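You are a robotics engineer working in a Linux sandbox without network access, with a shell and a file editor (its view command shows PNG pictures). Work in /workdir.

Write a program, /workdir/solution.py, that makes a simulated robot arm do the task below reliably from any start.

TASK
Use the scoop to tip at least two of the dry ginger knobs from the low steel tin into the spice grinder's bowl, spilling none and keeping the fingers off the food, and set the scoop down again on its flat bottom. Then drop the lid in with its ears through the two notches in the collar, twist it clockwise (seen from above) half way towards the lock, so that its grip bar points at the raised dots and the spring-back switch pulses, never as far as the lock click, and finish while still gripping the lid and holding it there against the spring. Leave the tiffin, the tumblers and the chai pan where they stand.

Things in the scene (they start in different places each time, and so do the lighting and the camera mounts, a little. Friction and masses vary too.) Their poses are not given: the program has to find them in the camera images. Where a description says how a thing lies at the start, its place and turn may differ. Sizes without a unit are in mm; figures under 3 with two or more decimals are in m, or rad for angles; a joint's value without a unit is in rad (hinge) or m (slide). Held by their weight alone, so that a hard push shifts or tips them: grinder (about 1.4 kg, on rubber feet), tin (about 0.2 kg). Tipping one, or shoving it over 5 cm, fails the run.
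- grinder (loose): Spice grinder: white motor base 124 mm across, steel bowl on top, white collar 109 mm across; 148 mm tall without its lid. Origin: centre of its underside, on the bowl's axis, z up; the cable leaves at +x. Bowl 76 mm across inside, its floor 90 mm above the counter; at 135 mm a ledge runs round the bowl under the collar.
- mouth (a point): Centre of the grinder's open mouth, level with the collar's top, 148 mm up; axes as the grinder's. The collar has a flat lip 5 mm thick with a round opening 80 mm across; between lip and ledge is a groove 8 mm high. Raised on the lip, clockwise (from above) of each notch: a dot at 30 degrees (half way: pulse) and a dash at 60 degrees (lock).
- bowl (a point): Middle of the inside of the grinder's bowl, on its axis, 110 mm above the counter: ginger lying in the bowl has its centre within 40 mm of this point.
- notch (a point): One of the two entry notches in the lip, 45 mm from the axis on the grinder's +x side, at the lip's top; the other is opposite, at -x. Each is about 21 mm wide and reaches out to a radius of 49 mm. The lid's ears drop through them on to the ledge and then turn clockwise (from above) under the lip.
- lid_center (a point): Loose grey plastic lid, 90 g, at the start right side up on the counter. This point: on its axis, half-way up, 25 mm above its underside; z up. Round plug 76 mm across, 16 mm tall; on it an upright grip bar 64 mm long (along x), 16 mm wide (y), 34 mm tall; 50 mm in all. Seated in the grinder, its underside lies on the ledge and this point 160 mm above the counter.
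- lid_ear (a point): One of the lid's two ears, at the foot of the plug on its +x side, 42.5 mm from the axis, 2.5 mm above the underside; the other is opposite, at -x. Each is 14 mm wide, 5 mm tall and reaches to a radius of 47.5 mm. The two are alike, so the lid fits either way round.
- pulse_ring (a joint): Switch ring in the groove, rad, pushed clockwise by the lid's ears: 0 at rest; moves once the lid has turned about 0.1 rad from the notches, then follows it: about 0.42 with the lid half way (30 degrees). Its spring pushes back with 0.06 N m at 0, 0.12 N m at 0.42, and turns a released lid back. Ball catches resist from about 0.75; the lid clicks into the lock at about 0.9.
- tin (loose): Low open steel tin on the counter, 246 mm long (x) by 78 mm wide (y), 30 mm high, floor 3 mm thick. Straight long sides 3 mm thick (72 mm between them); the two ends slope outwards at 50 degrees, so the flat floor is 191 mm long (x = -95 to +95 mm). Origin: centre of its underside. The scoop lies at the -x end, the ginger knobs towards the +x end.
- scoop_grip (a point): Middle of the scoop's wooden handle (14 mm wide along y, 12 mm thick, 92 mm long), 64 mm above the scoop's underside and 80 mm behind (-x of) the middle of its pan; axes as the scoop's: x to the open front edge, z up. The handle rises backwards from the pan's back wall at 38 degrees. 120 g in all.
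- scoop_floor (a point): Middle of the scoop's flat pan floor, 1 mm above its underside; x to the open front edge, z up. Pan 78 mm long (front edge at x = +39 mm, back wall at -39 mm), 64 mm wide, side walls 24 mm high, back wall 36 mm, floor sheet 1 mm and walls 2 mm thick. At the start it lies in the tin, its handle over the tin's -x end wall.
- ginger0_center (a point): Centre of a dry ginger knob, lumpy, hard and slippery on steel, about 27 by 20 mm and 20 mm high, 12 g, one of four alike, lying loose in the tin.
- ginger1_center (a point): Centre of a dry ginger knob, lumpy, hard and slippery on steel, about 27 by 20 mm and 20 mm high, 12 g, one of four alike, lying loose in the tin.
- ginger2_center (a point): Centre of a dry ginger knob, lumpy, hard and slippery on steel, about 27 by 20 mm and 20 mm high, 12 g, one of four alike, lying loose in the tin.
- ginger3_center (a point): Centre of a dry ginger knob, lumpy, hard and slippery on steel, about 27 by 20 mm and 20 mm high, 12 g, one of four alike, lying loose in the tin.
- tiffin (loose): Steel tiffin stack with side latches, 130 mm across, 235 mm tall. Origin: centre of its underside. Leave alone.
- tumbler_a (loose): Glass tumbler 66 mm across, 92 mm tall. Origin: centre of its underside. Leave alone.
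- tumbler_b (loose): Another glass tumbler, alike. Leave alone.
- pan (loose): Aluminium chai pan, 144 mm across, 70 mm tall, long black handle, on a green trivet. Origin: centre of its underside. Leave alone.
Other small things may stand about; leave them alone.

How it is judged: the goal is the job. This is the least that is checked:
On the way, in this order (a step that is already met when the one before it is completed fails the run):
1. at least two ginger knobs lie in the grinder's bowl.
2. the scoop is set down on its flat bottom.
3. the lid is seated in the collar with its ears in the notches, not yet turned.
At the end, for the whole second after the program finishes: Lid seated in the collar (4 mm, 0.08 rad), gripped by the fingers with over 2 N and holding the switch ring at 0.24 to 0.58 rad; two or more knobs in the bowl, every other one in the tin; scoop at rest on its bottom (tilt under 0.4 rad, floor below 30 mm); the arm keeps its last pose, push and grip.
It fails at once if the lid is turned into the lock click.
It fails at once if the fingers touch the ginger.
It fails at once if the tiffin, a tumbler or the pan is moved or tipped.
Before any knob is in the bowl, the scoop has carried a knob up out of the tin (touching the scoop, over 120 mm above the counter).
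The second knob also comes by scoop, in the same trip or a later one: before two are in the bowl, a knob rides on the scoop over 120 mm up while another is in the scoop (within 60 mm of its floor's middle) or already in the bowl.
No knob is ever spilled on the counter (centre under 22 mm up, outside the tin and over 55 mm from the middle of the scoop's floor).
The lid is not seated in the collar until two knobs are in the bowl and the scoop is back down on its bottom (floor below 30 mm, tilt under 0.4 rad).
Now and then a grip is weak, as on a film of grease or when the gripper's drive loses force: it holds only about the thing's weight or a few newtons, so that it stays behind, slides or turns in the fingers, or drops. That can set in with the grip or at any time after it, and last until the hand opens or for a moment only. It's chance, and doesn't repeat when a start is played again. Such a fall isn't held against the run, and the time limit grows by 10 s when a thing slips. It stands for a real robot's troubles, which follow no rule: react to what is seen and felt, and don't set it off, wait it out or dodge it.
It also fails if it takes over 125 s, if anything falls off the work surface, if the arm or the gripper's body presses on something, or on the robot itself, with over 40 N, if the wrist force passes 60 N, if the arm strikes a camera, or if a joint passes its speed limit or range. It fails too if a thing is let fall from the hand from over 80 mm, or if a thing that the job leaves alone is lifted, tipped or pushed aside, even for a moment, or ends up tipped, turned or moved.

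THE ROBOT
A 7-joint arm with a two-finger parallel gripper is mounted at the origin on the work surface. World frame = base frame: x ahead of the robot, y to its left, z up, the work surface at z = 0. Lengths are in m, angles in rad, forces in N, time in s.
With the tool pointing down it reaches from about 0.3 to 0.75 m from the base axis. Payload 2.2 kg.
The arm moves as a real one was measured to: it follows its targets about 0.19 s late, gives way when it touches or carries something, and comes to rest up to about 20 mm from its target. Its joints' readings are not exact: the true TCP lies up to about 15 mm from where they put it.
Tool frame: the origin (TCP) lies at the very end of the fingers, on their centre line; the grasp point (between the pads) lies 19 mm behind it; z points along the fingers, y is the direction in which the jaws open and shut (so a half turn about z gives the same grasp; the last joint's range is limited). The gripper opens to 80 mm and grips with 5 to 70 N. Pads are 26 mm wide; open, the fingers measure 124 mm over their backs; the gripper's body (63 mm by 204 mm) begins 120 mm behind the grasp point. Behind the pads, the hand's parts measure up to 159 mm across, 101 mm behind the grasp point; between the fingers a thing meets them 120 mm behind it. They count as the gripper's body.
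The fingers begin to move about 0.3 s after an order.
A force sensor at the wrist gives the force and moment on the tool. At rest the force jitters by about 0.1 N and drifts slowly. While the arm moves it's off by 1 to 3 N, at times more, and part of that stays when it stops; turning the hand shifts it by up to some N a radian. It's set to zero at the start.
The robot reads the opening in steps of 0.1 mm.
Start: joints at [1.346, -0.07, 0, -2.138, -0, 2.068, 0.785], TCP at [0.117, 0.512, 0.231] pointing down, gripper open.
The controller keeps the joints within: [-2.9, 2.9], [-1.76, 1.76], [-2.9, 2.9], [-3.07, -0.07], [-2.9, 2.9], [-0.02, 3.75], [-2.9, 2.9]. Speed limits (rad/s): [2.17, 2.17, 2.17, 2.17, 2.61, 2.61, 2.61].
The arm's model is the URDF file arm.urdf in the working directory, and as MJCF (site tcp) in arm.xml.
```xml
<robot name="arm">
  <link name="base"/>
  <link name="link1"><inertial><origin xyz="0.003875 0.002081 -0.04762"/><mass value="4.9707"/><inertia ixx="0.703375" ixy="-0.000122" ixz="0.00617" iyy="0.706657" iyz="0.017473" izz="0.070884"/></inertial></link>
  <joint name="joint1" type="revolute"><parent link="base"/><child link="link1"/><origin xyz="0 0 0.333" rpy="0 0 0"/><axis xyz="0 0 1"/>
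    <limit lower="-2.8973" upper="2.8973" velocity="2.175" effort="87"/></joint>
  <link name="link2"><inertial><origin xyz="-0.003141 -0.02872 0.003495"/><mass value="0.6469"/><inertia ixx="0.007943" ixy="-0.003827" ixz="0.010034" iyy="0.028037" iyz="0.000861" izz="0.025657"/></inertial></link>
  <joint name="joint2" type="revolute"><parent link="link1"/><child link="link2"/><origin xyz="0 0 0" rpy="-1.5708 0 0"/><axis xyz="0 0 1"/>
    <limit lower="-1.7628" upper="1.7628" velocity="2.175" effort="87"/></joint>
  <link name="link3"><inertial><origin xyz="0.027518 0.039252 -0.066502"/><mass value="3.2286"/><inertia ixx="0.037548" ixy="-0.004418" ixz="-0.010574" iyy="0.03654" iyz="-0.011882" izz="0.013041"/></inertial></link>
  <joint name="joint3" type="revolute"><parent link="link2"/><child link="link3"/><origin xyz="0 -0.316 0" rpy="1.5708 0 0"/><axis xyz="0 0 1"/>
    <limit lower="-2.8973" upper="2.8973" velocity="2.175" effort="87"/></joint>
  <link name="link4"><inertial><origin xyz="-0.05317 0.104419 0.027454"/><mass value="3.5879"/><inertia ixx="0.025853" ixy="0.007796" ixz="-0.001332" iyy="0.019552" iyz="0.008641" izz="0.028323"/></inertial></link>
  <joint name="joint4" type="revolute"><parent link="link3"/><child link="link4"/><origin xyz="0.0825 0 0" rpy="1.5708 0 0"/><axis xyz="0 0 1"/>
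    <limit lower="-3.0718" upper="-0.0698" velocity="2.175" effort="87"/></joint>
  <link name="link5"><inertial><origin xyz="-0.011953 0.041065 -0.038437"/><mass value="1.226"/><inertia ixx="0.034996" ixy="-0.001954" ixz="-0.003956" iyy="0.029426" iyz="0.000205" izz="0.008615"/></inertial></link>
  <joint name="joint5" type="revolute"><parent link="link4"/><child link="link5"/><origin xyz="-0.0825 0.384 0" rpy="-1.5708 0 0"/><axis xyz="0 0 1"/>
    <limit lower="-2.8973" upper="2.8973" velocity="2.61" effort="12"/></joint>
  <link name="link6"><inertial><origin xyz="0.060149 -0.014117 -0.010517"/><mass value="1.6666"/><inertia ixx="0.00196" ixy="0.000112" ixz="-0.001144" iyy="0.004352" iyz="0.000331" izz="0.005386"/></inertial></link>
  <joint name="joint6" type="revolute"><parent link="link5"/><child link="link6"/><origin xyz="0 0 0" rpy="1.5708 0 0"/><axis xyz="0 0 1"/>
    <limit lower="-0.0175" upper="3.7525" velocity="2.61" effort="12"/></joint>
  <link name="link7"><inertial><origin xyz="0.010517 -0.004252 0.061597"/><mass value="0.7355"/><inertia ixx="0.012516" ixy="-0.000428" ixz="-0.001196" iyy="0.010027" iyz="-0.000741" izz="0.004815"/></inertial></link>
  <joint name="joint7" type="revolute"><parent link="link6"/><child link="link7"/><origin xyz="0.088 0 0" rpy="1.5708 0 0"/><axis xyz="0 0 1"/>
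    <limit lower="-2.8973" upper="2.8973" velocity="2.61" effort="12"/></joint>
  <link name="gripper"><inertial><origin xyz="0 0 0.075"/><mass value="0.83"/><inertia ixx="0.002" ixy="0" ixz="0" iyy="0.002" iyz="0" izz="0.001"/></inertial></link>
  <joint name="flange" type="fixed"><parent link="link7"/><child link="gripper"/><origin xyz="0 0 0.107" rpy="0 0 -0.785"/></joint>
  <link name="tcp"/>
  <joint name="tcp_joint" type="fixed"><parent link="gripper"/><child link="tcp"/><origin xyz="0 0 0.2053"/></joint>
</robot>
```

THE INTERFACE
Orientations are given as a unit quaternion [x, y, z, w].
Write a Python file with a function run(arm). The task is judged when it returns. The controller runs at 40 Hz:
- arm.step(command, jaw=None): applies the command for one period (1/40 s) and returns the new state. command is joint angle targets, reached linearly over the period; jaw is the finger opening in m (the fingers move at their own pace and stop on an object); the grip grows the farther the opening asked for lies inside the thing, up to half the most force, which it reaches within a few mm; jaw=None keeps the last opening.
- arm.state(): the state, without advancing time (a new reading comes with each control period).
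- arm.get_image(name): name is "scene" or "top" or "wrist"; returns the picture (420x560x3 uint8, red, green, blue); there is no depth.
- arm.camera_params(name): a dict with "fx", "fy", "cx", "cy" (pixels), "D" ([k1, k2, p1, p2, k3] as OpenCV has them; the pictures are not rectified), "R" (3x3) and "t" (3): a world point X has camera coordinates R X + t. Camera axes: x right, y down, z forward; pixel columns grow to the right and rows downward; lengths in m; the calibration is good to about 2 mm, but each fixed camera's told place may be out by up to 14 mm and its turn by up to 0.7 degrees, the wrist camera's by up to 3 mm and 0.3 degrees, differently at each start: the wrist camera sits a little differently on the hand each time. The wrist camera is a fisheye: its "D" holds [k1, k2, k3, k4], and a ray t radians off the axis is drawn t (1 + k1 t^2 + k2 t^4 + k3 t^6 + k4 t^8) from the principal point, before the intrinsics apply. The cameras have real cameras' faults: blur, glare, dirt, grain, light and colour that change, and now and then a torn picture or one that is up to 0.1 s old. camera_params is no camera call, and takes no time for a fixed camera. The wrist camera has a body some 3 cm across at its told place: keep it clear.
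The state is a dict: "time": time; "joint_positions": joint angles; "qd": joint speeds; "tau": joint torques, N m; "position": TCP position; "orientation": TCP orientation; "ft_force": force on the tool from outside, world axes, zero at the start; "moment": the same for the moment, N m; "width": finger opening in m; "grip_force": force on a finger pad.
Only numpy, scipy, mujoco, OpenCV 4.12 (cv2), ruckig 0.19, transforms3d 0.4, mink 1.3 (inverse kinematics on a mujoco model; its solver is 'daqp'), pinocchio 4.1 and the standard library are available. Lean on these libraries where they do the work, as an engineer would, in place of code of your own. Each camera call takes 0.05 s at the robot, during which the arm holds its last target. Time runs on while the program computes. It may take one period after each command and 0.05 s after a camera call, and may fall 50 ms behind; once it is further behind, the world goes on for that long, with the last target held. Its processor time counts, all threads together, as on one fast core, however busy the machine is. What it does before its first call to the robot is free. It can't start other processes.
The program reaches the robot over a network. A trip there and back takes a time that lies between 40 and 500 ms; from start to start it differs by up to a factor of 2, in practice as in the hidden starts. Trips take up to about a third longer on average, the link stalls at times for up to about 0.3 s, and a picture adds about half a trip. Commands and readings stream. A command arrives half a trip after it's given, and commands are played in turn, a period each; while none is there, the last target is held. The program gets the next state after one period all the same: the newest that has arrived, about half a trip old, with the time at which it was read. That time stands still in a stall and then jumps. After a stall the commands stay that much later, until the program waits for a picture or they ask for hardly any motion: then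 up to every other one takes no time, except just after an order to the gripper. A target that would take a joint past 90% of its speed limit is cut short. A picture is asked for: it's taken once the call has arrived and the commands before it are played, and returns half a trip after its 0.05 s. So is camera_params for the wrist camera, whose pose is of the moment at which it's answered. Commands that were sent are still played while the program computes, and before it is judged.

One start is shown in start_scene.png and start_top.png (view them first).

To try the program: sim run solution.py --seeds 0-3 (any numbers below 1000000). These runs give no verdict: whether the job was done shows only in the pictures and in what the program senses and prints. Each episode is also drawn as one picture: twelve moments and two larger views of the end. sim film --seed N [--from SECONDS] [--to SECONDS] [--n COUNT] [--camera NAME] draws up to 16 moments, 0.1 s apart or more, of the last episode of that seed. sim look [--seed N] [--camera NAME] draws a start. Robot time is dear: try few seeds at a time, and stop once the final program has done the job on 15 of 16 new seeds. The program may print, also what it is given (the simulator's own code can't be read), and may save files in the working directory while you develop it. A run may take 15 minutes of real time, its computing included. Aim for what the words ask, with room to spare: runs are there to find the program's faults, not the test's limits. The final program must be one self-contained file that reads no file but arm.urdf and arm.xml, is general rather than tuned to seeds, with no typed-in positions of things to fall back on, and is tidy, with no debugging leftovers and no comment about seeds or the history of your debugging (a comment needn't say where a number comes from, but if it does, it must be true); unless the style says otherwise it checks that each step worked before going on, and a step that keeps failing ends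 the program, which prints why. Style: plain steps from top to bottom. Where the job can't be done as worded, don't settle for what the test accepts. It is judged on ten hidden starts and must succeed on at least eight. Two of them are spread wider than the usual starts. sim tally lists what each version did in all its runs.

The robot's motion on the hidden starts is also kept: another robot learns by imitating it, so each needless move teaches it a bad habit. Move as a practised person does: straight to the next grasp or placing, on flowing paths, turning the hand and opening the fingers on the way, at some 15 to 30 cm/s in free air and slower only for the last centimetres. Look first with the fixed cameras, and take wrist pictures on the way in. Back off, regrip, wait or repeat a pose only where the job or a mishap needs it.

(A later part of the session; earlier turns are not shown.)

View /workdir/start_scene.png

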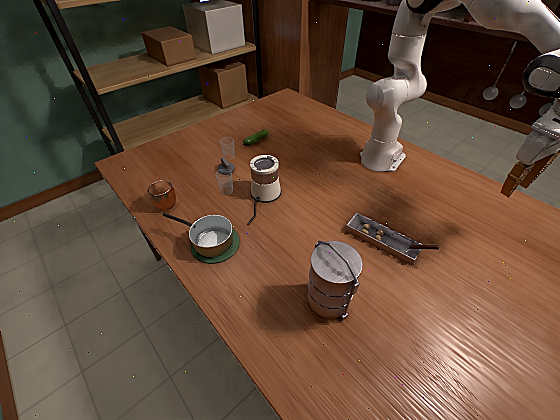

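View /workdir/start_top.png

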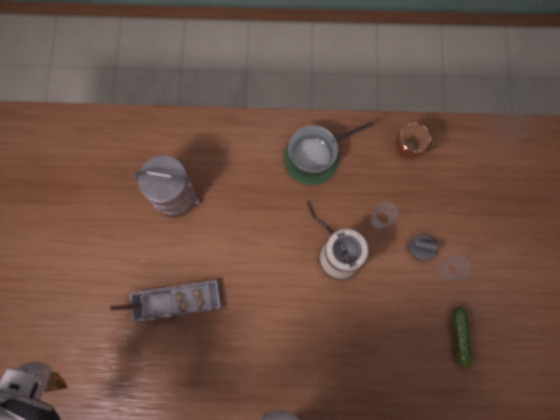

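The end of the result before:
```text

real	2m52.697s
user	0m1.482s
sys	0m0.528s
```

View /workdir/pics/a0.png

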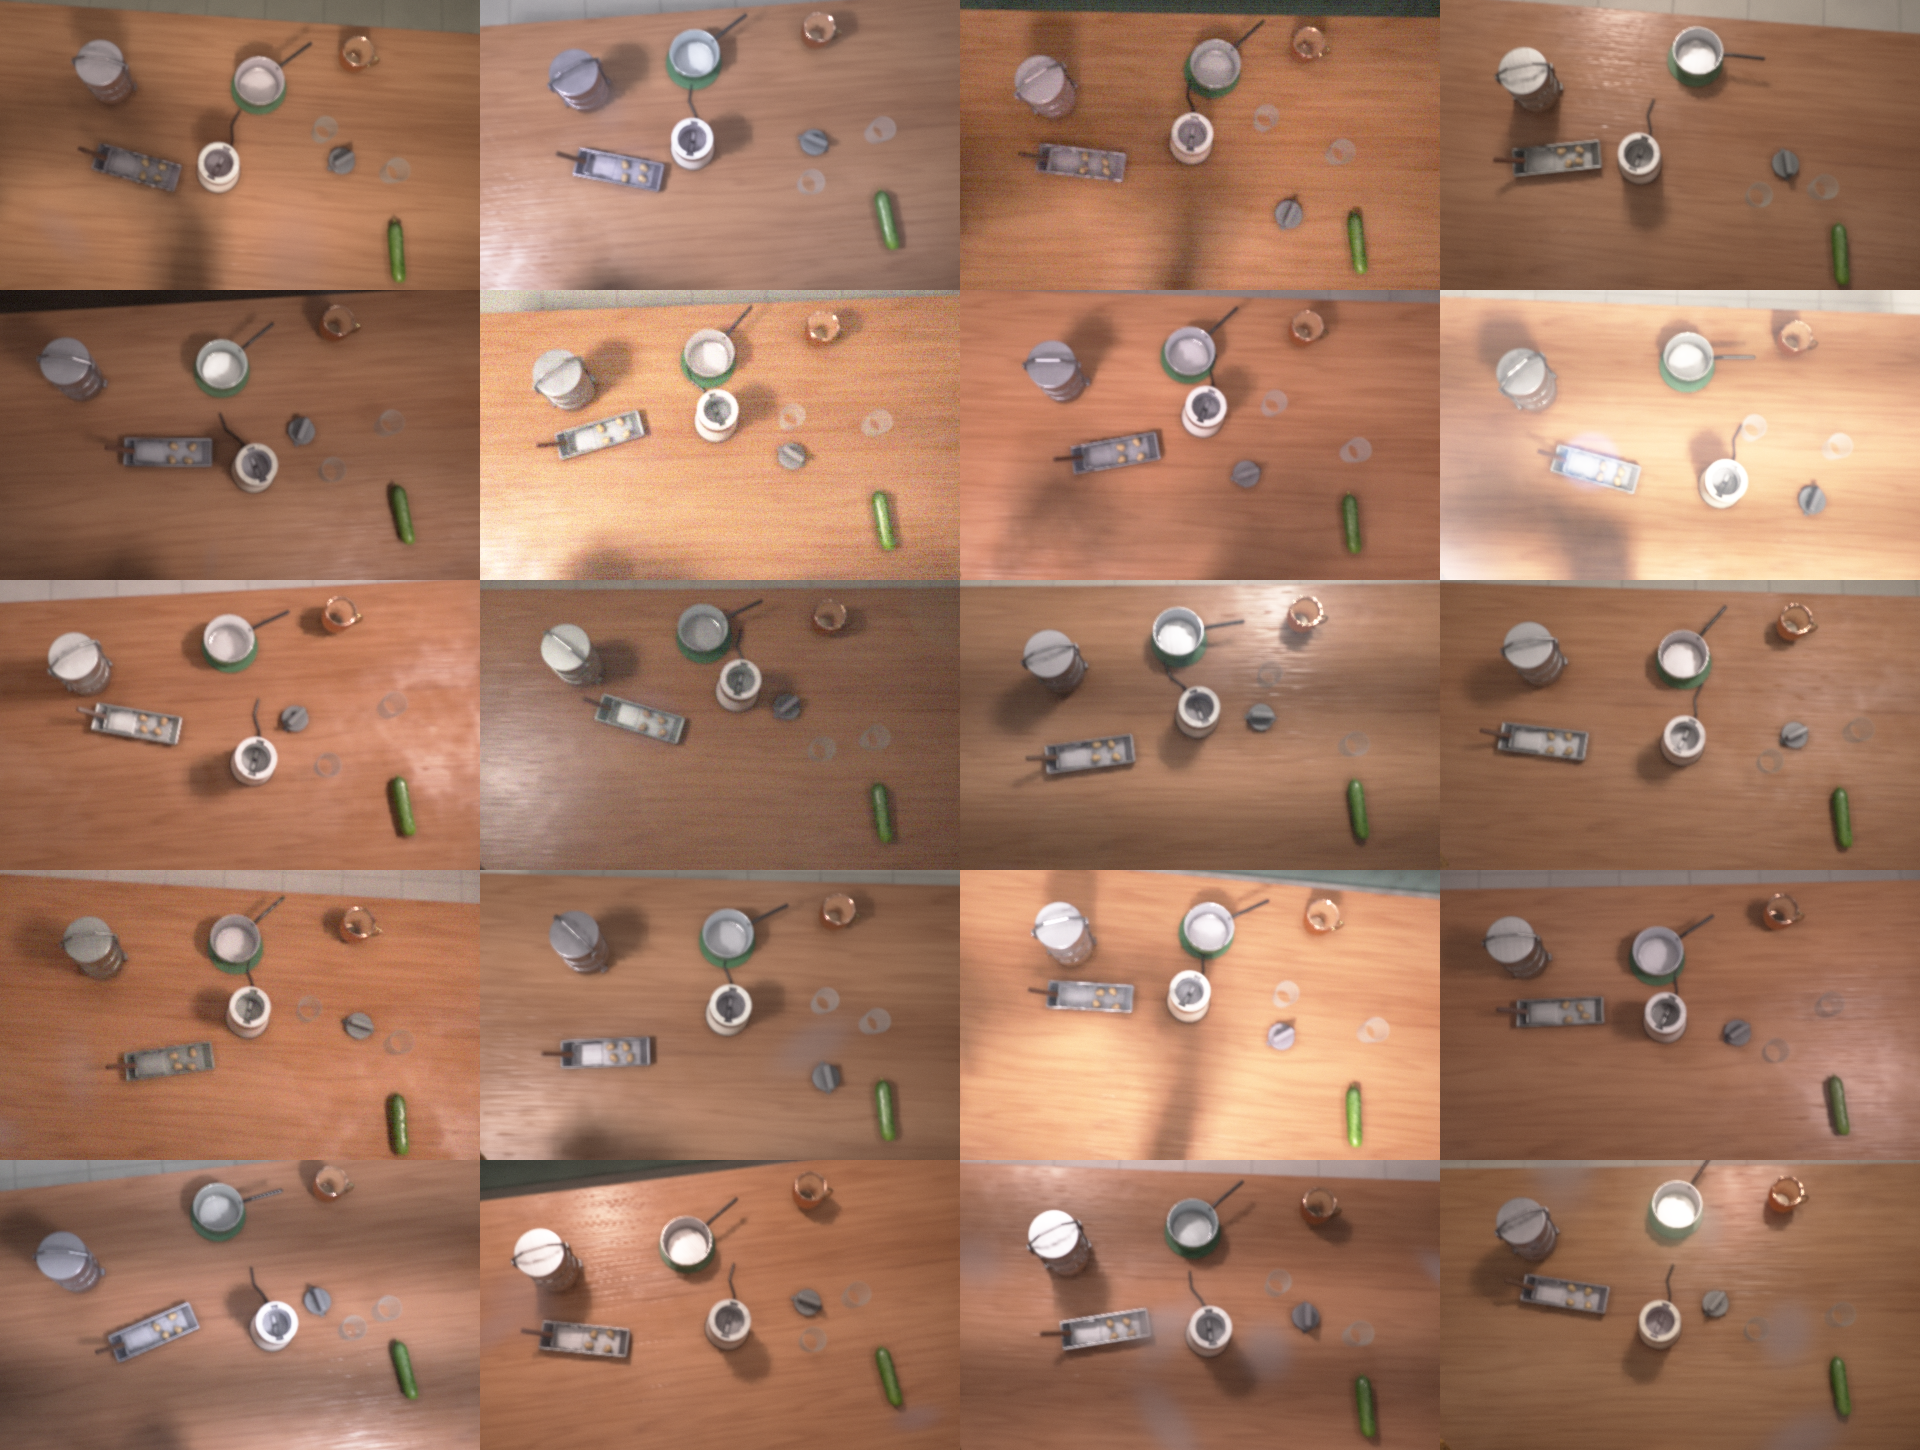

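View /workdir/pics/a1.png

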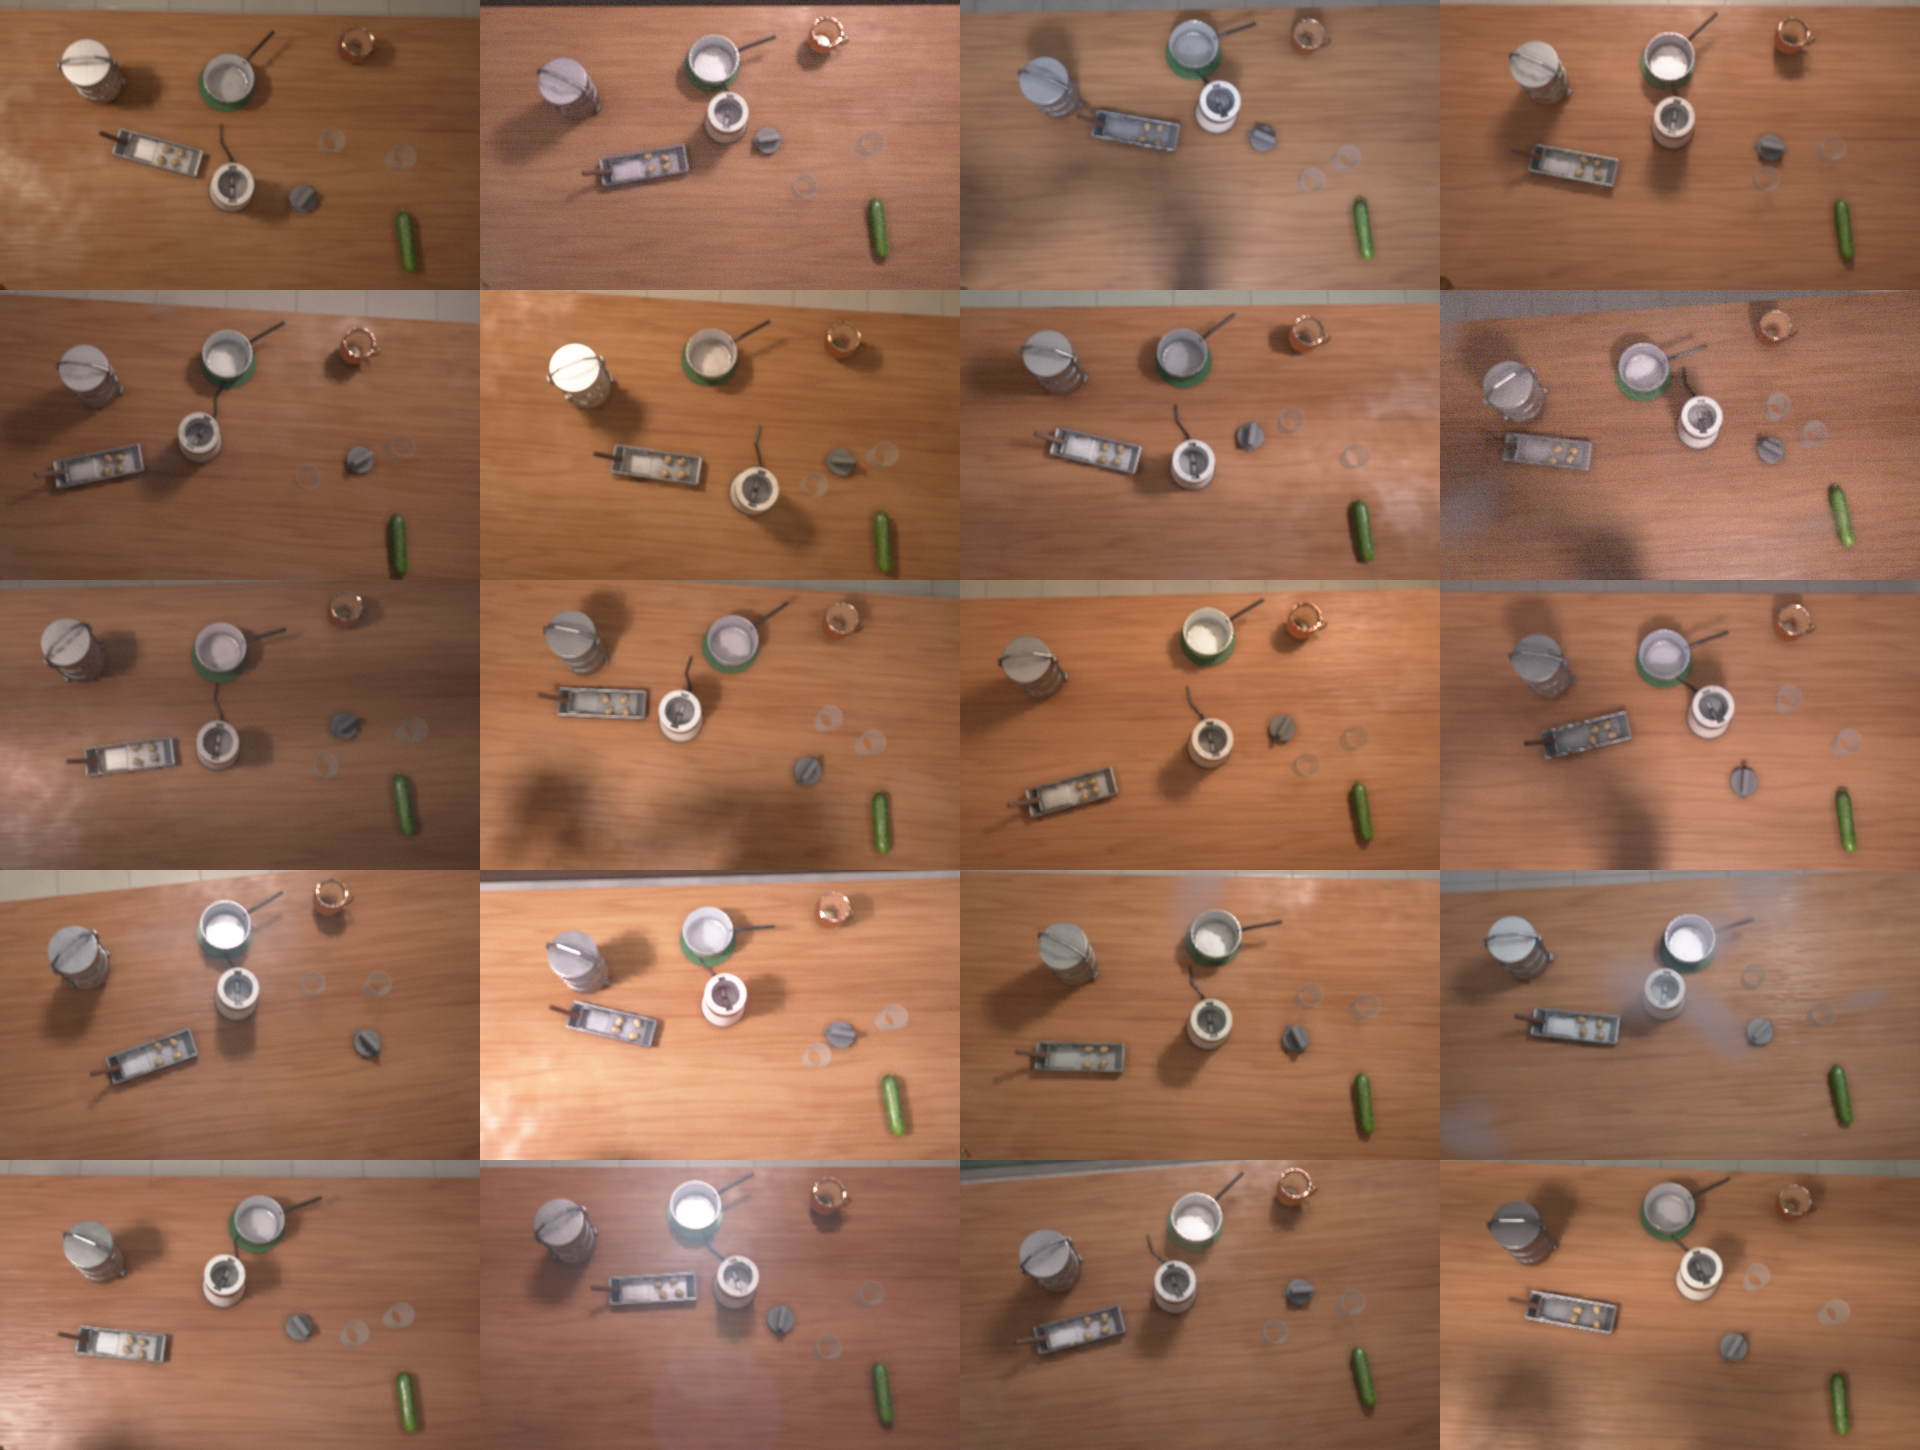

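```bash
cd /workdir; cat > dev/coarse.py <<'E'
import cv2, numpy as np
from scipy.spatial.transform import Rotation
cv2.setNumThreads(1)

class View:
    """A picture with the camera that took it."""
    def __init__(self, image, params, fisheye=False):
        self.image, self.fisheye = image, fisheye
        self.R, self.t, self.D = (np.asarray(params[k], float) for k in "RtD")
        self.f = np.array([params["fx"], params["fy"]]); self.c = np.array([params["cx"], params["cy"]])
        self.eye = -self.R.T @ self.t
    def project(self, X):
        P = X @ self.R.T + self.t
        xy, z, D = P[..., :2], P[..., 2], self.D
        r = np.hypot(xy[..., 0], xy[..., 1]) + 1e-12
        if self.fisheye:
            a = np.arctan2(r, z); s = a * a
            k = a * (1 + s * (D[0] + s * (D[1] + s * (D[2] + s * D[3])))) / r
        else:
            s = (r / z) ** 2
            k = (1 + s * (D[0] + s * (D[1] + s * D[4]))) / z
        return xy * k[..., None] * self.f + self.c
    def sample(self, X, layer):
        uv = self.project(X).astype(np.float32)
        return cv2.remap(layer, uv[..., 0], uv[..., 1], cv2.INTER_LINEAR, borderMode=cv2.BORDER_REPLICATE)

CELL = 0.004
GX, GY = np.meshgrid(np.arange(0.15, 0.92, CELL), np.arange(-0.68, 0.68, CELL), indexing="ij")

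def greyness(image):
    rgb = cv2.GaussianBlur(image, (0, 0), 1.0).astype(np.float32) + 4
    lum = rgb.mean(2)
    warm = (rgb[..., 0] - rgb[..., 2]) / lum
    def local(a, scale):
        small = cv2.resize(np.clip(a * scale, 0, 255), None, fx=.25, fy=.25, interpolation=cv2.INTER_AREA).astype(np.uint8)
        return cv2.resize(cv2.medianBlur(small, 27), a.shape[::-1]).astype(np.float32) / scale
    grey = np.clip(1 - warm / np.maximum(local(warm, 200), 0.15), 0, 1)
    return grey, np.log(lum / np.maximum(local(lum, 1), 8))

def kernel(inside, reach):
    k = np.arange(-reach, reach + CELL / 2, CELL)
    m = inside(*np.meshgrid(k, k, indexing="ij")).astype(np.float32)
    return m / m.sum()
def ring(layer, r0, r1):
    n = np.ceil(r1 / CELL) * CELL
    return cv2.filter2D(layer, -1, kernel(lambda x, y: (np.hypot(x, y) >= r0) & (np.hypot(x, y) <= r1), n))
def peak(score):
    i = np.unravel_index(np.argmax(score), score.shape)
    return np.array([GX[i], GY[i]]), float(score[i])

def survey(view):
    grey, light = greyness(view.image)
    rgb = cv2.GaussianBlur(view.image, (0, 0), 1.0).astype(np.float32) + 4
    green = np.clip(8 * (rgb[..., 1] - np.maximum(rgb[..., 0], rgb[..., 2])) / rgb.mean(2), 0, 1)
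    plan = lambda layer, z: view.sample(np.dstack([GX, GY, np.full_like(GX, z)]), layer)
    away = lambda p, r: np.hypot(GX - p[0], GY - p[1]) > r
    out = {}
    g, l = plan(grey, .148), plan(light, .148)
    bright = ring(l, .042, .052)
    rim = np.minimum(bright - ring(l, .022, .036), bright - ring(l, .058, .066))
    out['grinder'] = peak(np.clip(rim, -1, .4) + ring(g, 0, .052) - ring(g, .072, .088) - 3*ring(plan(green,.148),0,.07))
    g = plan(grey, .025)
    best = (-9,)
    for yaw in np.radians(np.arange(0, 180, 5)):
        c, s = np.cos(yaw), np.sin(yaw)
        box = lambda x, y, a, b: (abs(c * x + s * y) < a) & (abs(c * y - s * x) < b)
        k = kernel(lambda x, y: box(x, y, .121, .037), .152) - kernel(lambda x, y: box(x, y, .14, .056) & ~box(x, y, .127, .043), .152)
        p, v = peak(cv2.filter2D(g, -1, k) * away(out['grinder'][0], .1))
        if v > best[0]: best = (v, p, yaw)
    out['tin'] = best[1], best[0], best[2]
    p, yaw = best[1], best[2]
    d = np.array([np.cos(yaw), np.sin(yaw)])
    free = away(out['grinder'][0], .09)
    for u in (-.08, 0, .08): free &= away(p + u * d, .065)
    top, foot = plan(grey, .2), plan(grey, 0.02)
    sc = ring(top, 0, .062) + ring(foot, 0, .062) + ring(plan(grey,.11), 0, .062) - ring(top, .07, .085) - ring(foot,.07,.085) - 6 * ring(plan(green, .1), 0, .11)
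    out['tiffin'] = peak(sc * free)
    free &= away(out['tiffin'][0], .1)
    l = plan(light, .025)
    sc = ring(g, 0, .034) - ring(g, .046, .058) - .5*np.clip(ring(l, 0, .034) - ring(l, .046, .058), -.2, 1) - 2*ring(plan(green, .025), 0, .05)
    out['lid'] = peak(sc * free)
    out['lid2'] = peak(sc * free * away(out['lid'][0], .05))
    return out
if __name__ == '__main__':
    import pickle, glob, time
    P = pickle.load(open(sorted(glob.glob('data/p0*'))[0], 'rb'))['top_p']
    ims = []
    for s in range(4, 44):
        im = cv2.imread(f'data/look/top_{s}.png'); v = View(im[..., ::-1].copy(), P)
        t = time.process_time(); o = survey(v); t = time.process_time() - t
        yaw = o['tin'][2]; yaw = yaw - np.pi if np.sin(yaw) > 0 else yaw
        c, sn = np.cos(yaw), np.sin(yaw); r = o['tiffin'][0] - o['tin'][0]
        print(s, '%.2f' % t, *[f"{k} {np.round(x[0],2)} {x[1]:.2f}" for k, x in o.items()], 'tif rel', np.round([c * r[0] + sn * r[1], c * r[1] - sn * r[0]], 3), 'lid-gr %.3f' % np.linalg.norm(o['lid'][0] - o['grinder'][0]))
        a = np.linspace(0, 6.29, 30)
        for k, r, z in [('grinder', .0545, .148), ('lid', .038, .02), ('tiffin', .065, .2), ('tiffin', .065, 0)]:
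            cv2.polylines(im, [v.project(np.c_[o[k][0][0] + r * np.cos(a), o[k][0][1] + r * np.sin(a), 0 * a + z]).round().astype(np.int32)], 0, (0, 255, 0))
        B = np.array([[1, 1], [1, -1], [-1, -1], [-1, 1]]) * [.123, .039] @ np.array([[c, sn], [-sn, c]]) + o['tin'][0]
        cv2.polylines(im, [v.project(np.c_[B, [.03] * 4]).round().astype(np.int32)], 1, (0, 255, 0))
        ims.append(im[90:380, 60:540])
    for k in range(2):
        cv2.imwrite(f'pics/a{k}.png', np.vstack([np.hstack(ims[k*20+i*4:k*20+i*4+4]) for i in range(5)]))
E
python dev/coarse.py
```

View /workdir/pics/a0.png

```text
4 1.03 grinder [ 0.49 -0.02] 1.15 tin [0.51 0.21] 0.71 tiffin [0.77 0.29] 1.74 lid [ 0.51 -0.37] 0.88 lid2 [0.24 0.68] 0.44 tif rel [-0.145  0.23 ] lid-gr 0.349
5 1.00 grinder [ 0.55 -0.  ] 1.31 tin [0.5  0.21] 0.79 tiffin [0.73 0.3 ] 1.91 lid [ 0.56 -0.35] 0.94 lid2 [0.15 0.63] 0.61 tif rel [-0.135  0.212] lid-gr 0.348
6 1.01 grinder [ 0.57 -0.06] 1.17 tin [0.52 0.26] 0.68 tiffin [0.72 0.34] 1.69 lid [ 0.36 -0.32] 0.84 lid2 [0.19 0.68] 0.42 tif rel [-0.117  0.178] lid-gr 0.334
7 1.01 grinder [0.51 0.03] 1.16 tin [0.53 0.27] 0.64 tiffin [0.74 0.33] 1.54 lid [ 0.5  -0.38] 0.83 lid2 [0.24 0.68] 0.39 tif rel [-0.046  0.213] lid-gr 0.412
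8 1.01 grinder [ 0.46 -0.12] 1.21 tin [0.52 0.12] 0.74 tiffin [0.74 0.38] 1.95 lid [ 0.57 -0.26] 0.89 lid2 [0.15 0.63] 0.40 tif rel [-0.256  0.224] lid-gr 0.179
9 1.00 grinder [ 0.61 -0.07] 1.00 tin [0.57 0.26] 0.77 tiffin [0.71 0.35] 1.76 lid [ 0.5  -0.28] 0.75 lid2 [0.15 0.66] 0.46 tif rel [-0.05   0.154] lid-gr 0.238
10 1.01 grinder [ 0.61 -0.1 ] 1.17 tin [0.52 0.16] 0.81 tiffin [0.73 0.31] 1.99 lid [ 0.45 -0.21] 0.83 lid2 [0.22 0.68] 0.56 tif rel [-0.112  0.239] lid-gr 0.202
11 1.04 grinder [ 0.41 -0.19] 1.09 tin [0.47 0.16] 0.65 tiffin [0.71 0.34] 1.71 lid [ 0.37 -0.44] 1.00 lid2 [ 0.52 -0.53] 0.34 tif rel [-0.233  0.19 ] lid-gr 0.256
12 1.02 grinder [ 0.45 -0.11] 1.22 tin [0.57 0.21] 0.69 tiffin [0.73 0.36] 1.76 lid [ 0.58 -0.24] 0.85 lid2 [0.15 0.63] 0.35 tif rel [-0.168  0.125] lid-gr 0.181
13 1.02 grinder [ 0.66 -0.14] 1.08 tin [0.59 0.14] 0.71 tiffin [0.75 0.32] 1.68 lid [ 0.61 -0.28] 0.80 lid2 [0.19 0.63] 0.32 tif rel [-0.225  0.093] lid-gr 0.148
14 1.05 grinder [ 0.58 -0.08] 1.21 tin [0.49 0.23] 0.69 tiffin [0.73 0.32] 1.80 lid [ 0.58 -0.26] 0.95 lid2 [ 0.87 -0.07] 0.38 tif rel [-0.062  0.254] lid-gr 0.180
15 1.04 grinder [ 0.51 -0.09] 1.20 tin [0.53 0.31] 0.70 tiffin [0.76 0.32] 1.74 lid [ 0.52 -0.4 ] 0.79 lid2 [0.23 0.64] 0.35 tif rel [-0.048  0.227] lid-gr 0.316
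16 1.01 grinder [ 0.55 -0.1 ] 1.16 tin [0.44 0.12] 0.69 tiffin [0.75 0.32] 1.67 lid [ 0.52 -0.42] 0.78 lid2 [ 0.83 -0.11] 0.35 tif rel [-0.168  0.324] lid-gr 0.314
17 1.04 grinder [ 0.56 -0.1 ] 1.23 tin [0.46 0.24] 0.73 tiffin [0.76 0.3 ] 1.88 lid [ 0.38 -0.37] 0.85 lid2 [0.85 0.37] 0.40 tif rel [-0.064  0.296] lid-gr 0.325
18 1.03 grinder [ 0.6  -0.05] 1.25 tin [0.63 0.23] 0.82 tiffin [0.79 0.29] 1.92 lid [ 0.5  -0.31] 0.87 lid2 [0.15 0.64] 0.67 tif rel [-0.074  0.154] lid-gr 0.280
19 1.04 grinder [ 0.54 -0.04] 1.19 tin [0.58 0.26] 0.72 tiffin [0.75 0.36] 1.72 lid [ 0.51 -0.24] 0.89 lid2 [ 0.79 -0.06] 0.37 tif rel [-0.104  0.164] lid-gr 0.203
20 1.07 grinder [ 0.49 -0.17] 1.33 tin [0.49 0.16] 0.79 tiffin [0.67 0.38] 2.20 lid [ 0.57 -0.3 ] 1.00 lid2 [0.73 0.48] 0.35 tif rel [-0.145  0.244] lid-gr 0.160
21 1.04 grinder [ 0.5 -0.1] 1.17 tin [0.47 0.3 ] 0.62 tiffin [0.71 0.  ] 1.66 lid [ 0.56 -0.33] 0.83 lid2 [0.77 0.43] 0.30 tif rel [0.275 0.257] lid-gr 0.241
22 1.01 grinder [ 0.48 -0.1 ] 1.20 tin [0.5  0.19] 0.61 tiffin [0.73 0.3 ] 1.85 lid [ 0.52 -0.38] 0.91 lid2 [ 0.85 -0.05] 0.46 tif rel [-0.074  0.249] lid-gr 0.287
23 1.01 grinder [ 0.5  -0.02] 1.09 tin [0.61 0.25] 0.69 tiffin [ 0.81 -0.07] 1.58 lid [ 0.56 -0.18] 0.67 lid2 [0.81 0.42] 0.34 tif rel [0.28  0.253] lid-gr 0.172
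24 1.01 grinder [ 0.43 -0.05] 1.12 tin [0.55 0.15] 0.61 tiffin [0.77 0.32] 1.51 lid [ 0.41 -0.26] 0.75 lid2 [ 0.81 -0.04] 0.31 tif rel [-0.223  0.168] lid-gr 0.206
25 1.02 grinder [ 0.63 -0.1 ] 1.10 tin [0.51 0.14] 0.67 tiffin [0.71 0.33] 1.76 lid [ 0.57 -0.22] 0.84 lid2 [ 0.87 -0.08] 0.41 tif rel [-0.158  0.235] lid-gr 0.129
26 1.01 grinder [ 0.65 -0.14] 1.19 tin [0.61 0.1 ] 0.83 tiffin [0.71 0.33] 2.20 lid [ 0.58 -0.26] 1.00 lid2 [0.18 0.62] 0.45 tif rel [-0.243  0.063] lid-gr 0.149
27 1.02 grinder [ 0.61 -0.06] 1.11 tin [0.51 0.22] 0.67 tiffin [0.76 0.3 ] 1.69 lid [ 0.55 -0.34] 0.85 lid2 [ 0.87 -0.09] 0.34 tif rel [-0.122  0.23 ] lid-gr 0.283
28 1.02 grinder [0.55 0.03] 1.13 tin [0.49 0.32] 0.64 tiffin [0.72 0.33] 1.71 lid [ 0.48 -0.42] 0.81 lid2 [ 0.85 -0.04] 0.37 tif rel [0.033 0.234] lid-gr 0.449
29 1.04 grinder [ 0.39 -0.16] 1.08 tin [0.48 0.1 ] 0.59 tiffin [0.72 0.3 ] 1.82 lid [ 0.47 -0.42] 0.66 lid2 [ 0.85 -0.06] 0.29 tif rel [-0.239  0.202] lid-gr 0.268
30 1.15 grinder [ 0.47 -0.06] 1.31 tin [0.53 0.22] 0.77 tiffin [0.76 0.32] 1.94 lid [ 0.55 -0.22] 0.97 lid2 [ 0.85 -0.07] 0.43 tif rel [-0.162  0.201] lid-gr 0.190
31 1.19 grinder [ 0.58 -0.14] 1.14 tin [0.53 0.3 ] 0.67 tiffin [0.68 0.37] 1.70 lid [ 0.51 -0.34] 0.83 lid2 [0.15 0.62] 0.39 tif rel [-0.097  0.137] lid-gr 0.211
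32 1.12 grinder [ 0.49 -0.02] 1.10 tin [0.48 0.22] 0.54 tiffin [0.77 0.38] 1.37 lid [ 0.55 -0.38] 0.89 lid2 [0.15 0.59] 0.44 tif rel [-0.127  0.296] lid-gr 0.368
33 1.08 grinder [0.58 0.03] 1.17 tin [0.64 0.26] 0.63 tiffin [0.79 0.31] 1.72 lid [ 0.43 -0.32] 0.85 lid2 [0.24 0.68] 0.52 tif rel [-0.069  0.143] lid-gr 0.383
34 1.13 grinder [ 0.5  -0.11] 1.03 tin [0.38 0.28] 0.56 tiffin [0.72 0.38] 1.36 lid [ 0.55 -0.32] 0.69 lid2 [0.77 0.47] 0.30 tif rel [-0.005  0.353] lid-gr 0.213
35 1.04 grinder [ 0.59 -0.16] 1.16 tin [0.54 0.18] 0.72 tiffin [0.72 0.3 ] 1.94 lid [ 0.4  -0.26] 0.89 lid2 [0.78 0.38] 0.39 tif rel [-0.079  0.197] lid-gr 0.209
36 1.09 grinder [ 0.61 -0.07] 1.13 tin [0.45 0.17] 0.72 tiffin [ 0.77 -0.04] 1.88 lid [ 0.47 -0.44] 0.90 lid2 [ 0.87 -0.02] 0.40 tif rel [0.309 0.228] lid-gr 0.394
37 1.10 grinder [ 0.59 -0.1 ] 1.08 tin [0.55 0.22] 0.82 tiffin [0.71 0.31] 1.98 lid [ 0.5  -0.42] 0.91 lid2 [0.15 0.66] 0.42 tif rel [-0.123  0.133] lid-gr 0.342
38 1.07 grinder [ 0.52 -0.1 ] 1.18 tin [0.45 0.26] 0.71 tiffin [0.73 0.28] 1.76 lid [ 0.49 -0.35] 0.95 lid2 [ 0.83 -0.18] 0.38 tif rel [-0.04   0.274] lid-gr 0.251
39 1.06 grinder [0.15 0.59] 0.83 tin [0.54 0.22] 0.80 tiffin [0.75 0.36] 2.04 lid [ 0.51 -0.31] 0.86 lid2 [ 0.84 -0.12] 0.39 tif rel [-0.178  0.18 ] lid-gr 0.964
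40 1.02 grinder [ 0.62 -0.04] 1.18 tin [0.46 0.26] 0.71 tiffin [0.71 0.32] 1.79 lid [ 0.49 -0.25] 0.87 lid2 [0.78 0.4 ] 0.35 tif rel [-0.106  0.233] lid-gr 0.246
41 1.00 grinder [ 0.62 -0.13] 1.04 tin [0.62 0.11] 0.59 tiffin [ 0.8  -0.02] 1.98 lid [ 0.51 -0.25] 0.93 lid2 [0.8  0.43] 0.39 tif rel [0.139 0.169] lid-gr 0.162
42 1.02 grinder [ 0.6  -0.01] 1.19 tin [0.5  0.26] 0.72 tiffin [0.68 0.32] 1.85 lid [ 0.59 -0.37] 0.95 lid2 [0.15 0.62] 0.42 tif rel [-0.015  0.19 ] lid-gr 0.356
43 1.02 grinder [ 0.64 -0.14] 1.12 tin [0.55 0.23] 0.67 tiffin [0.76 0.35] 1.75 lid [ 0.44 -0.23] 0.82 lid2 [0.21 0.68] 0.44 tif rel [-0.158  0.183] lid-gr 0.220
```

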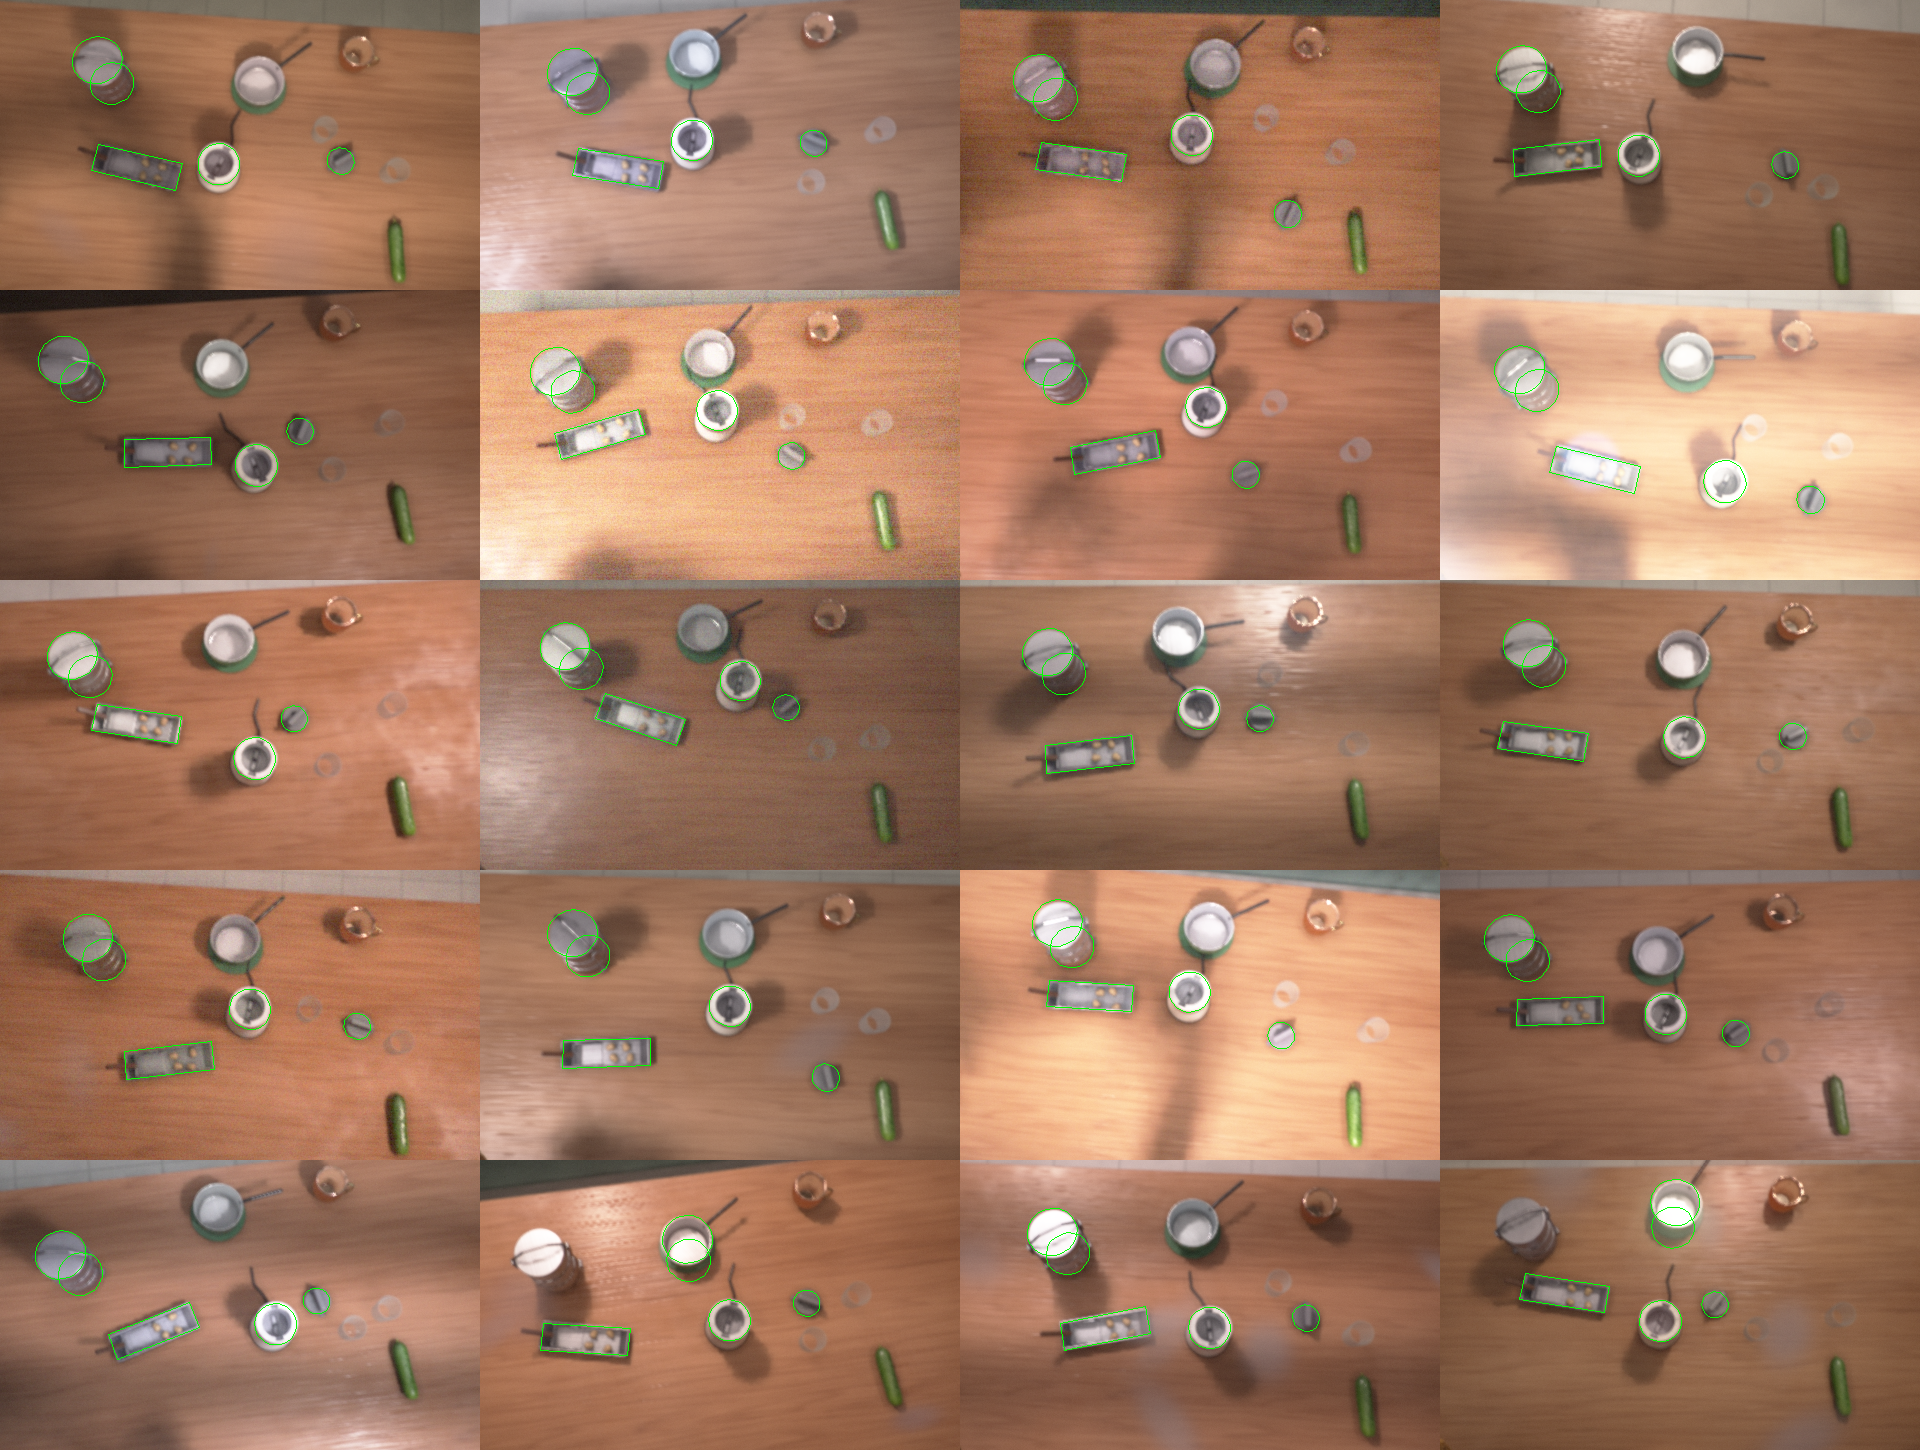

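```bash
cd /workdir; cat > dev/base.py <<'E'
import mujoco, mink, pickle, time
from scipy.spatial.transform import Slerp
def pose(p=(0,0,0), yaw=0, pitch=0, roll=0):
    T=np.eye(4); T[:3,:3]=Rotation.from_euler('ZYX',[yaw,pitch,roll]).as_matrix(); T[:3,3]=p; return T
DOWN=pose(roll=np.pi)
class Bot:
    def __init__(s,arm):
        s.arm=arm; s.model=mujoco.MjModel.from_xml_path('arm.xml'); s.cfg=mink.Configuration(s.model)
        s.task=mink.FrameTask('tcp','site',1.,.3); s.post=mink.PostureTask(s.model,cost=[0,0,.002,0,0,0,0])
        s.post.set_target(np.zeros(7)); s.lim=[mink.ConfigurationLimit(s.model)]
        s.st=arm.state(); s.cfg.update(s.st['joint_positions']); s.T=s.cfg.get_transform_frame_to_world('tcp','site').as_matrix()
        s.log=[]; s.pics=[]; s.bias=np.zeros(7)
    def send(s,T,jaw=None):
        s.task.set_target(mink.SE3.from_matrix(T))
        for _ in range(2):
            s.cfg.integrate_inplace(mink.solve_ik(s.cfg,[s.task,s.post],1.,'daqp',damping=1e-6,limits=s.lim),1.)
        s.T=T; s.st=s.arm.step(s.cfg.q+s.bias,jaw); s.log.append(dict(s.st,cmd=s.cfg.q+s.bias,ref=s.cfg.q.copy(),T=T))
    def move(s,T,dur,jaw=None):
        A=s.T; sl=Slerp([0,1],Rotation.from_matrix([A[:3,:3],T[:3,:3]])); n=int(dur*40)
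        for i in range(1,n+1):
            u=i/n;u=u**3*(10-15*u+6*u*u); M=np.eye(4);M[:3,:3]=sl(u).as_matrix();M[:3,3]=A[:3,3]*(1-u)+T[:3,3]*u; s.send(M,jaw)
    def hold(s,d,jaw=None,ki=0):
        for i in range(int(d*40)):
            s.bias+=ki/40*(s.cfg.q-s.st['joint_positions']); s.send(s.T,jaw)
    def pic(s,tag,n='wrist'):
        im=s.arm.get_image(n); s.pics.append(dict(tag=tag,im=im,p=s.arm.camera_params(n),st=s.arm.state(),cam=n))
    def save(s,name):
        fn='/workdir/data/%s_%d.pkl'%(name,time.time_ns()); pickle.dump(dict(log=s.log,pics=s.pics),open(fn,'wb')); print(fn)
E
cat > dev/p1body.py <<'E'
def run(arm):
    b=Bot(arm); b.pic('top','top'); b.pic('scene','scene'); b.pic('start')
    t=arm.state()['time']; c=time.process_time()
    o=survey(View(b.pics[0]['im'],b.pics[0]['p'])); b.hold(.3);print(o, time.process_time()-c, b.st['time']-t)
    yaw=o['tin'][2]; yaw=yaw-np.pi if np.sin(yaw)>0 else yaw
    tin=pose([*o['tin'][0],0],yaw)
    b.move(tin@pose([-.13,0,.14],pitch=-.0)@DOWN,2.0,.045); b.hold(1.); b.pic('tin1'); b.hold(2,ki=2); b.pic('tin2')
    b.move(tin@pose([-.13,0,.11],pitch=-.3)@DOWN,1.0); b.hold(1.); b.pic('tin3')
    b.move(tin@pose([-.13,0,.25],pitch=-.0)@DOWN,1.0,0.0); b.hold(.5); b.pic('closed')
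    g=pose([*o['grinder'][0],0],yaw)
    b.move(g@pose([-.08,0,.25])@DOWN,1.5,.045); b.hold(1); b.pic('gr1')
    g=pose([*o['grinder'][0],0],0)
    b.move(g@pose([0,0,.19])@DOWN,2); b.hold(1); b.pic('gr2'); b.hold(2,ki=2)
    T=b.T.copy()
    for d in [(.002,0,0),(.004,0,0),(.004,.002,0),(.004,.004,0),(0,0,0),(0,0,.003),(0,0,0)]:
        b.move(pose(d)@T,.2); b.hold(.5)
    l=pose([*o['lid'][0],0],0)
    b.move(l@pose([0,0,.2])@DOWN,1.5); b.hold(.5); b.pic('lid1')
    b.move(l@pose([0,0,.11])@DOWN,1); b.hold(1); b.pic('lid2')
    b.save('p1')
E
(sed '/^if __name__/,$d' dev/coarse.py; cat dev/base.py dev/p1body.py) > dev/probe1.py; time sim run dev/probe1.py --seeds 1-2
```

```text
seed 1: ran (34.1 s, 0.68 s of it while the program computed)
  peaks (forces smoothed over 0.04 s; joint_speed as a share of its limit): {'wrist_N': 5.09, 'joint_speed': 0.91}
  printed:
    {'grinder': (array([0.458, 0.02 ]), 1.3017551898956299), 'tin': (array([0.518, 0.332]), 0.7810729742050171, np.float64(1.4835298641951802)), 'tiffin': (array([0.73 , 0.396]), 1.9901020526885986), 'lid': (array([ 0.542, -0.34 ]), 0.9017758369445801), 'lid2': (array([0.15 , 0.676]), 0.6990187168121338)} 1.212177118 0.9665999999999999
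    /workdir/data/p1_1799224656107768530.pkl
seed 2: stopped at 15.82 s: the force at the wrist passed 60 N (15.82 s, 0.64 s of it while the program computed)
  peaks (forces smoothed over 0.04 s; joint_speed as a share of its limit): {'wrist_N': 60.35, 'joint_speed': 0.86}
  printed:
    {'grinder': (array([ 0.582, -0.076]), 1.1000701189041138), 'tin': (array([0.542, 0.256]), 0.6540341377258301, np.float64(1.3089969389957472)), 'tiffin': (array([0.758, 0.332]), 1.6469972133636475), 'lid': (array([ 0.67 , -0.276]), 0.7778490781784058), 'lid2': (array([ 0.826, -0.008]), 0.3819243907928467)} 1.110238357 0.9417
seed 1 drawn, picture: /workdir/pics/film_6_1.png
seed 2 drawn, picture: /workdir/pics/film_6_2.png
2 run

real	0m56.134s
user	0m0.050s
sys	0m0.008s
```

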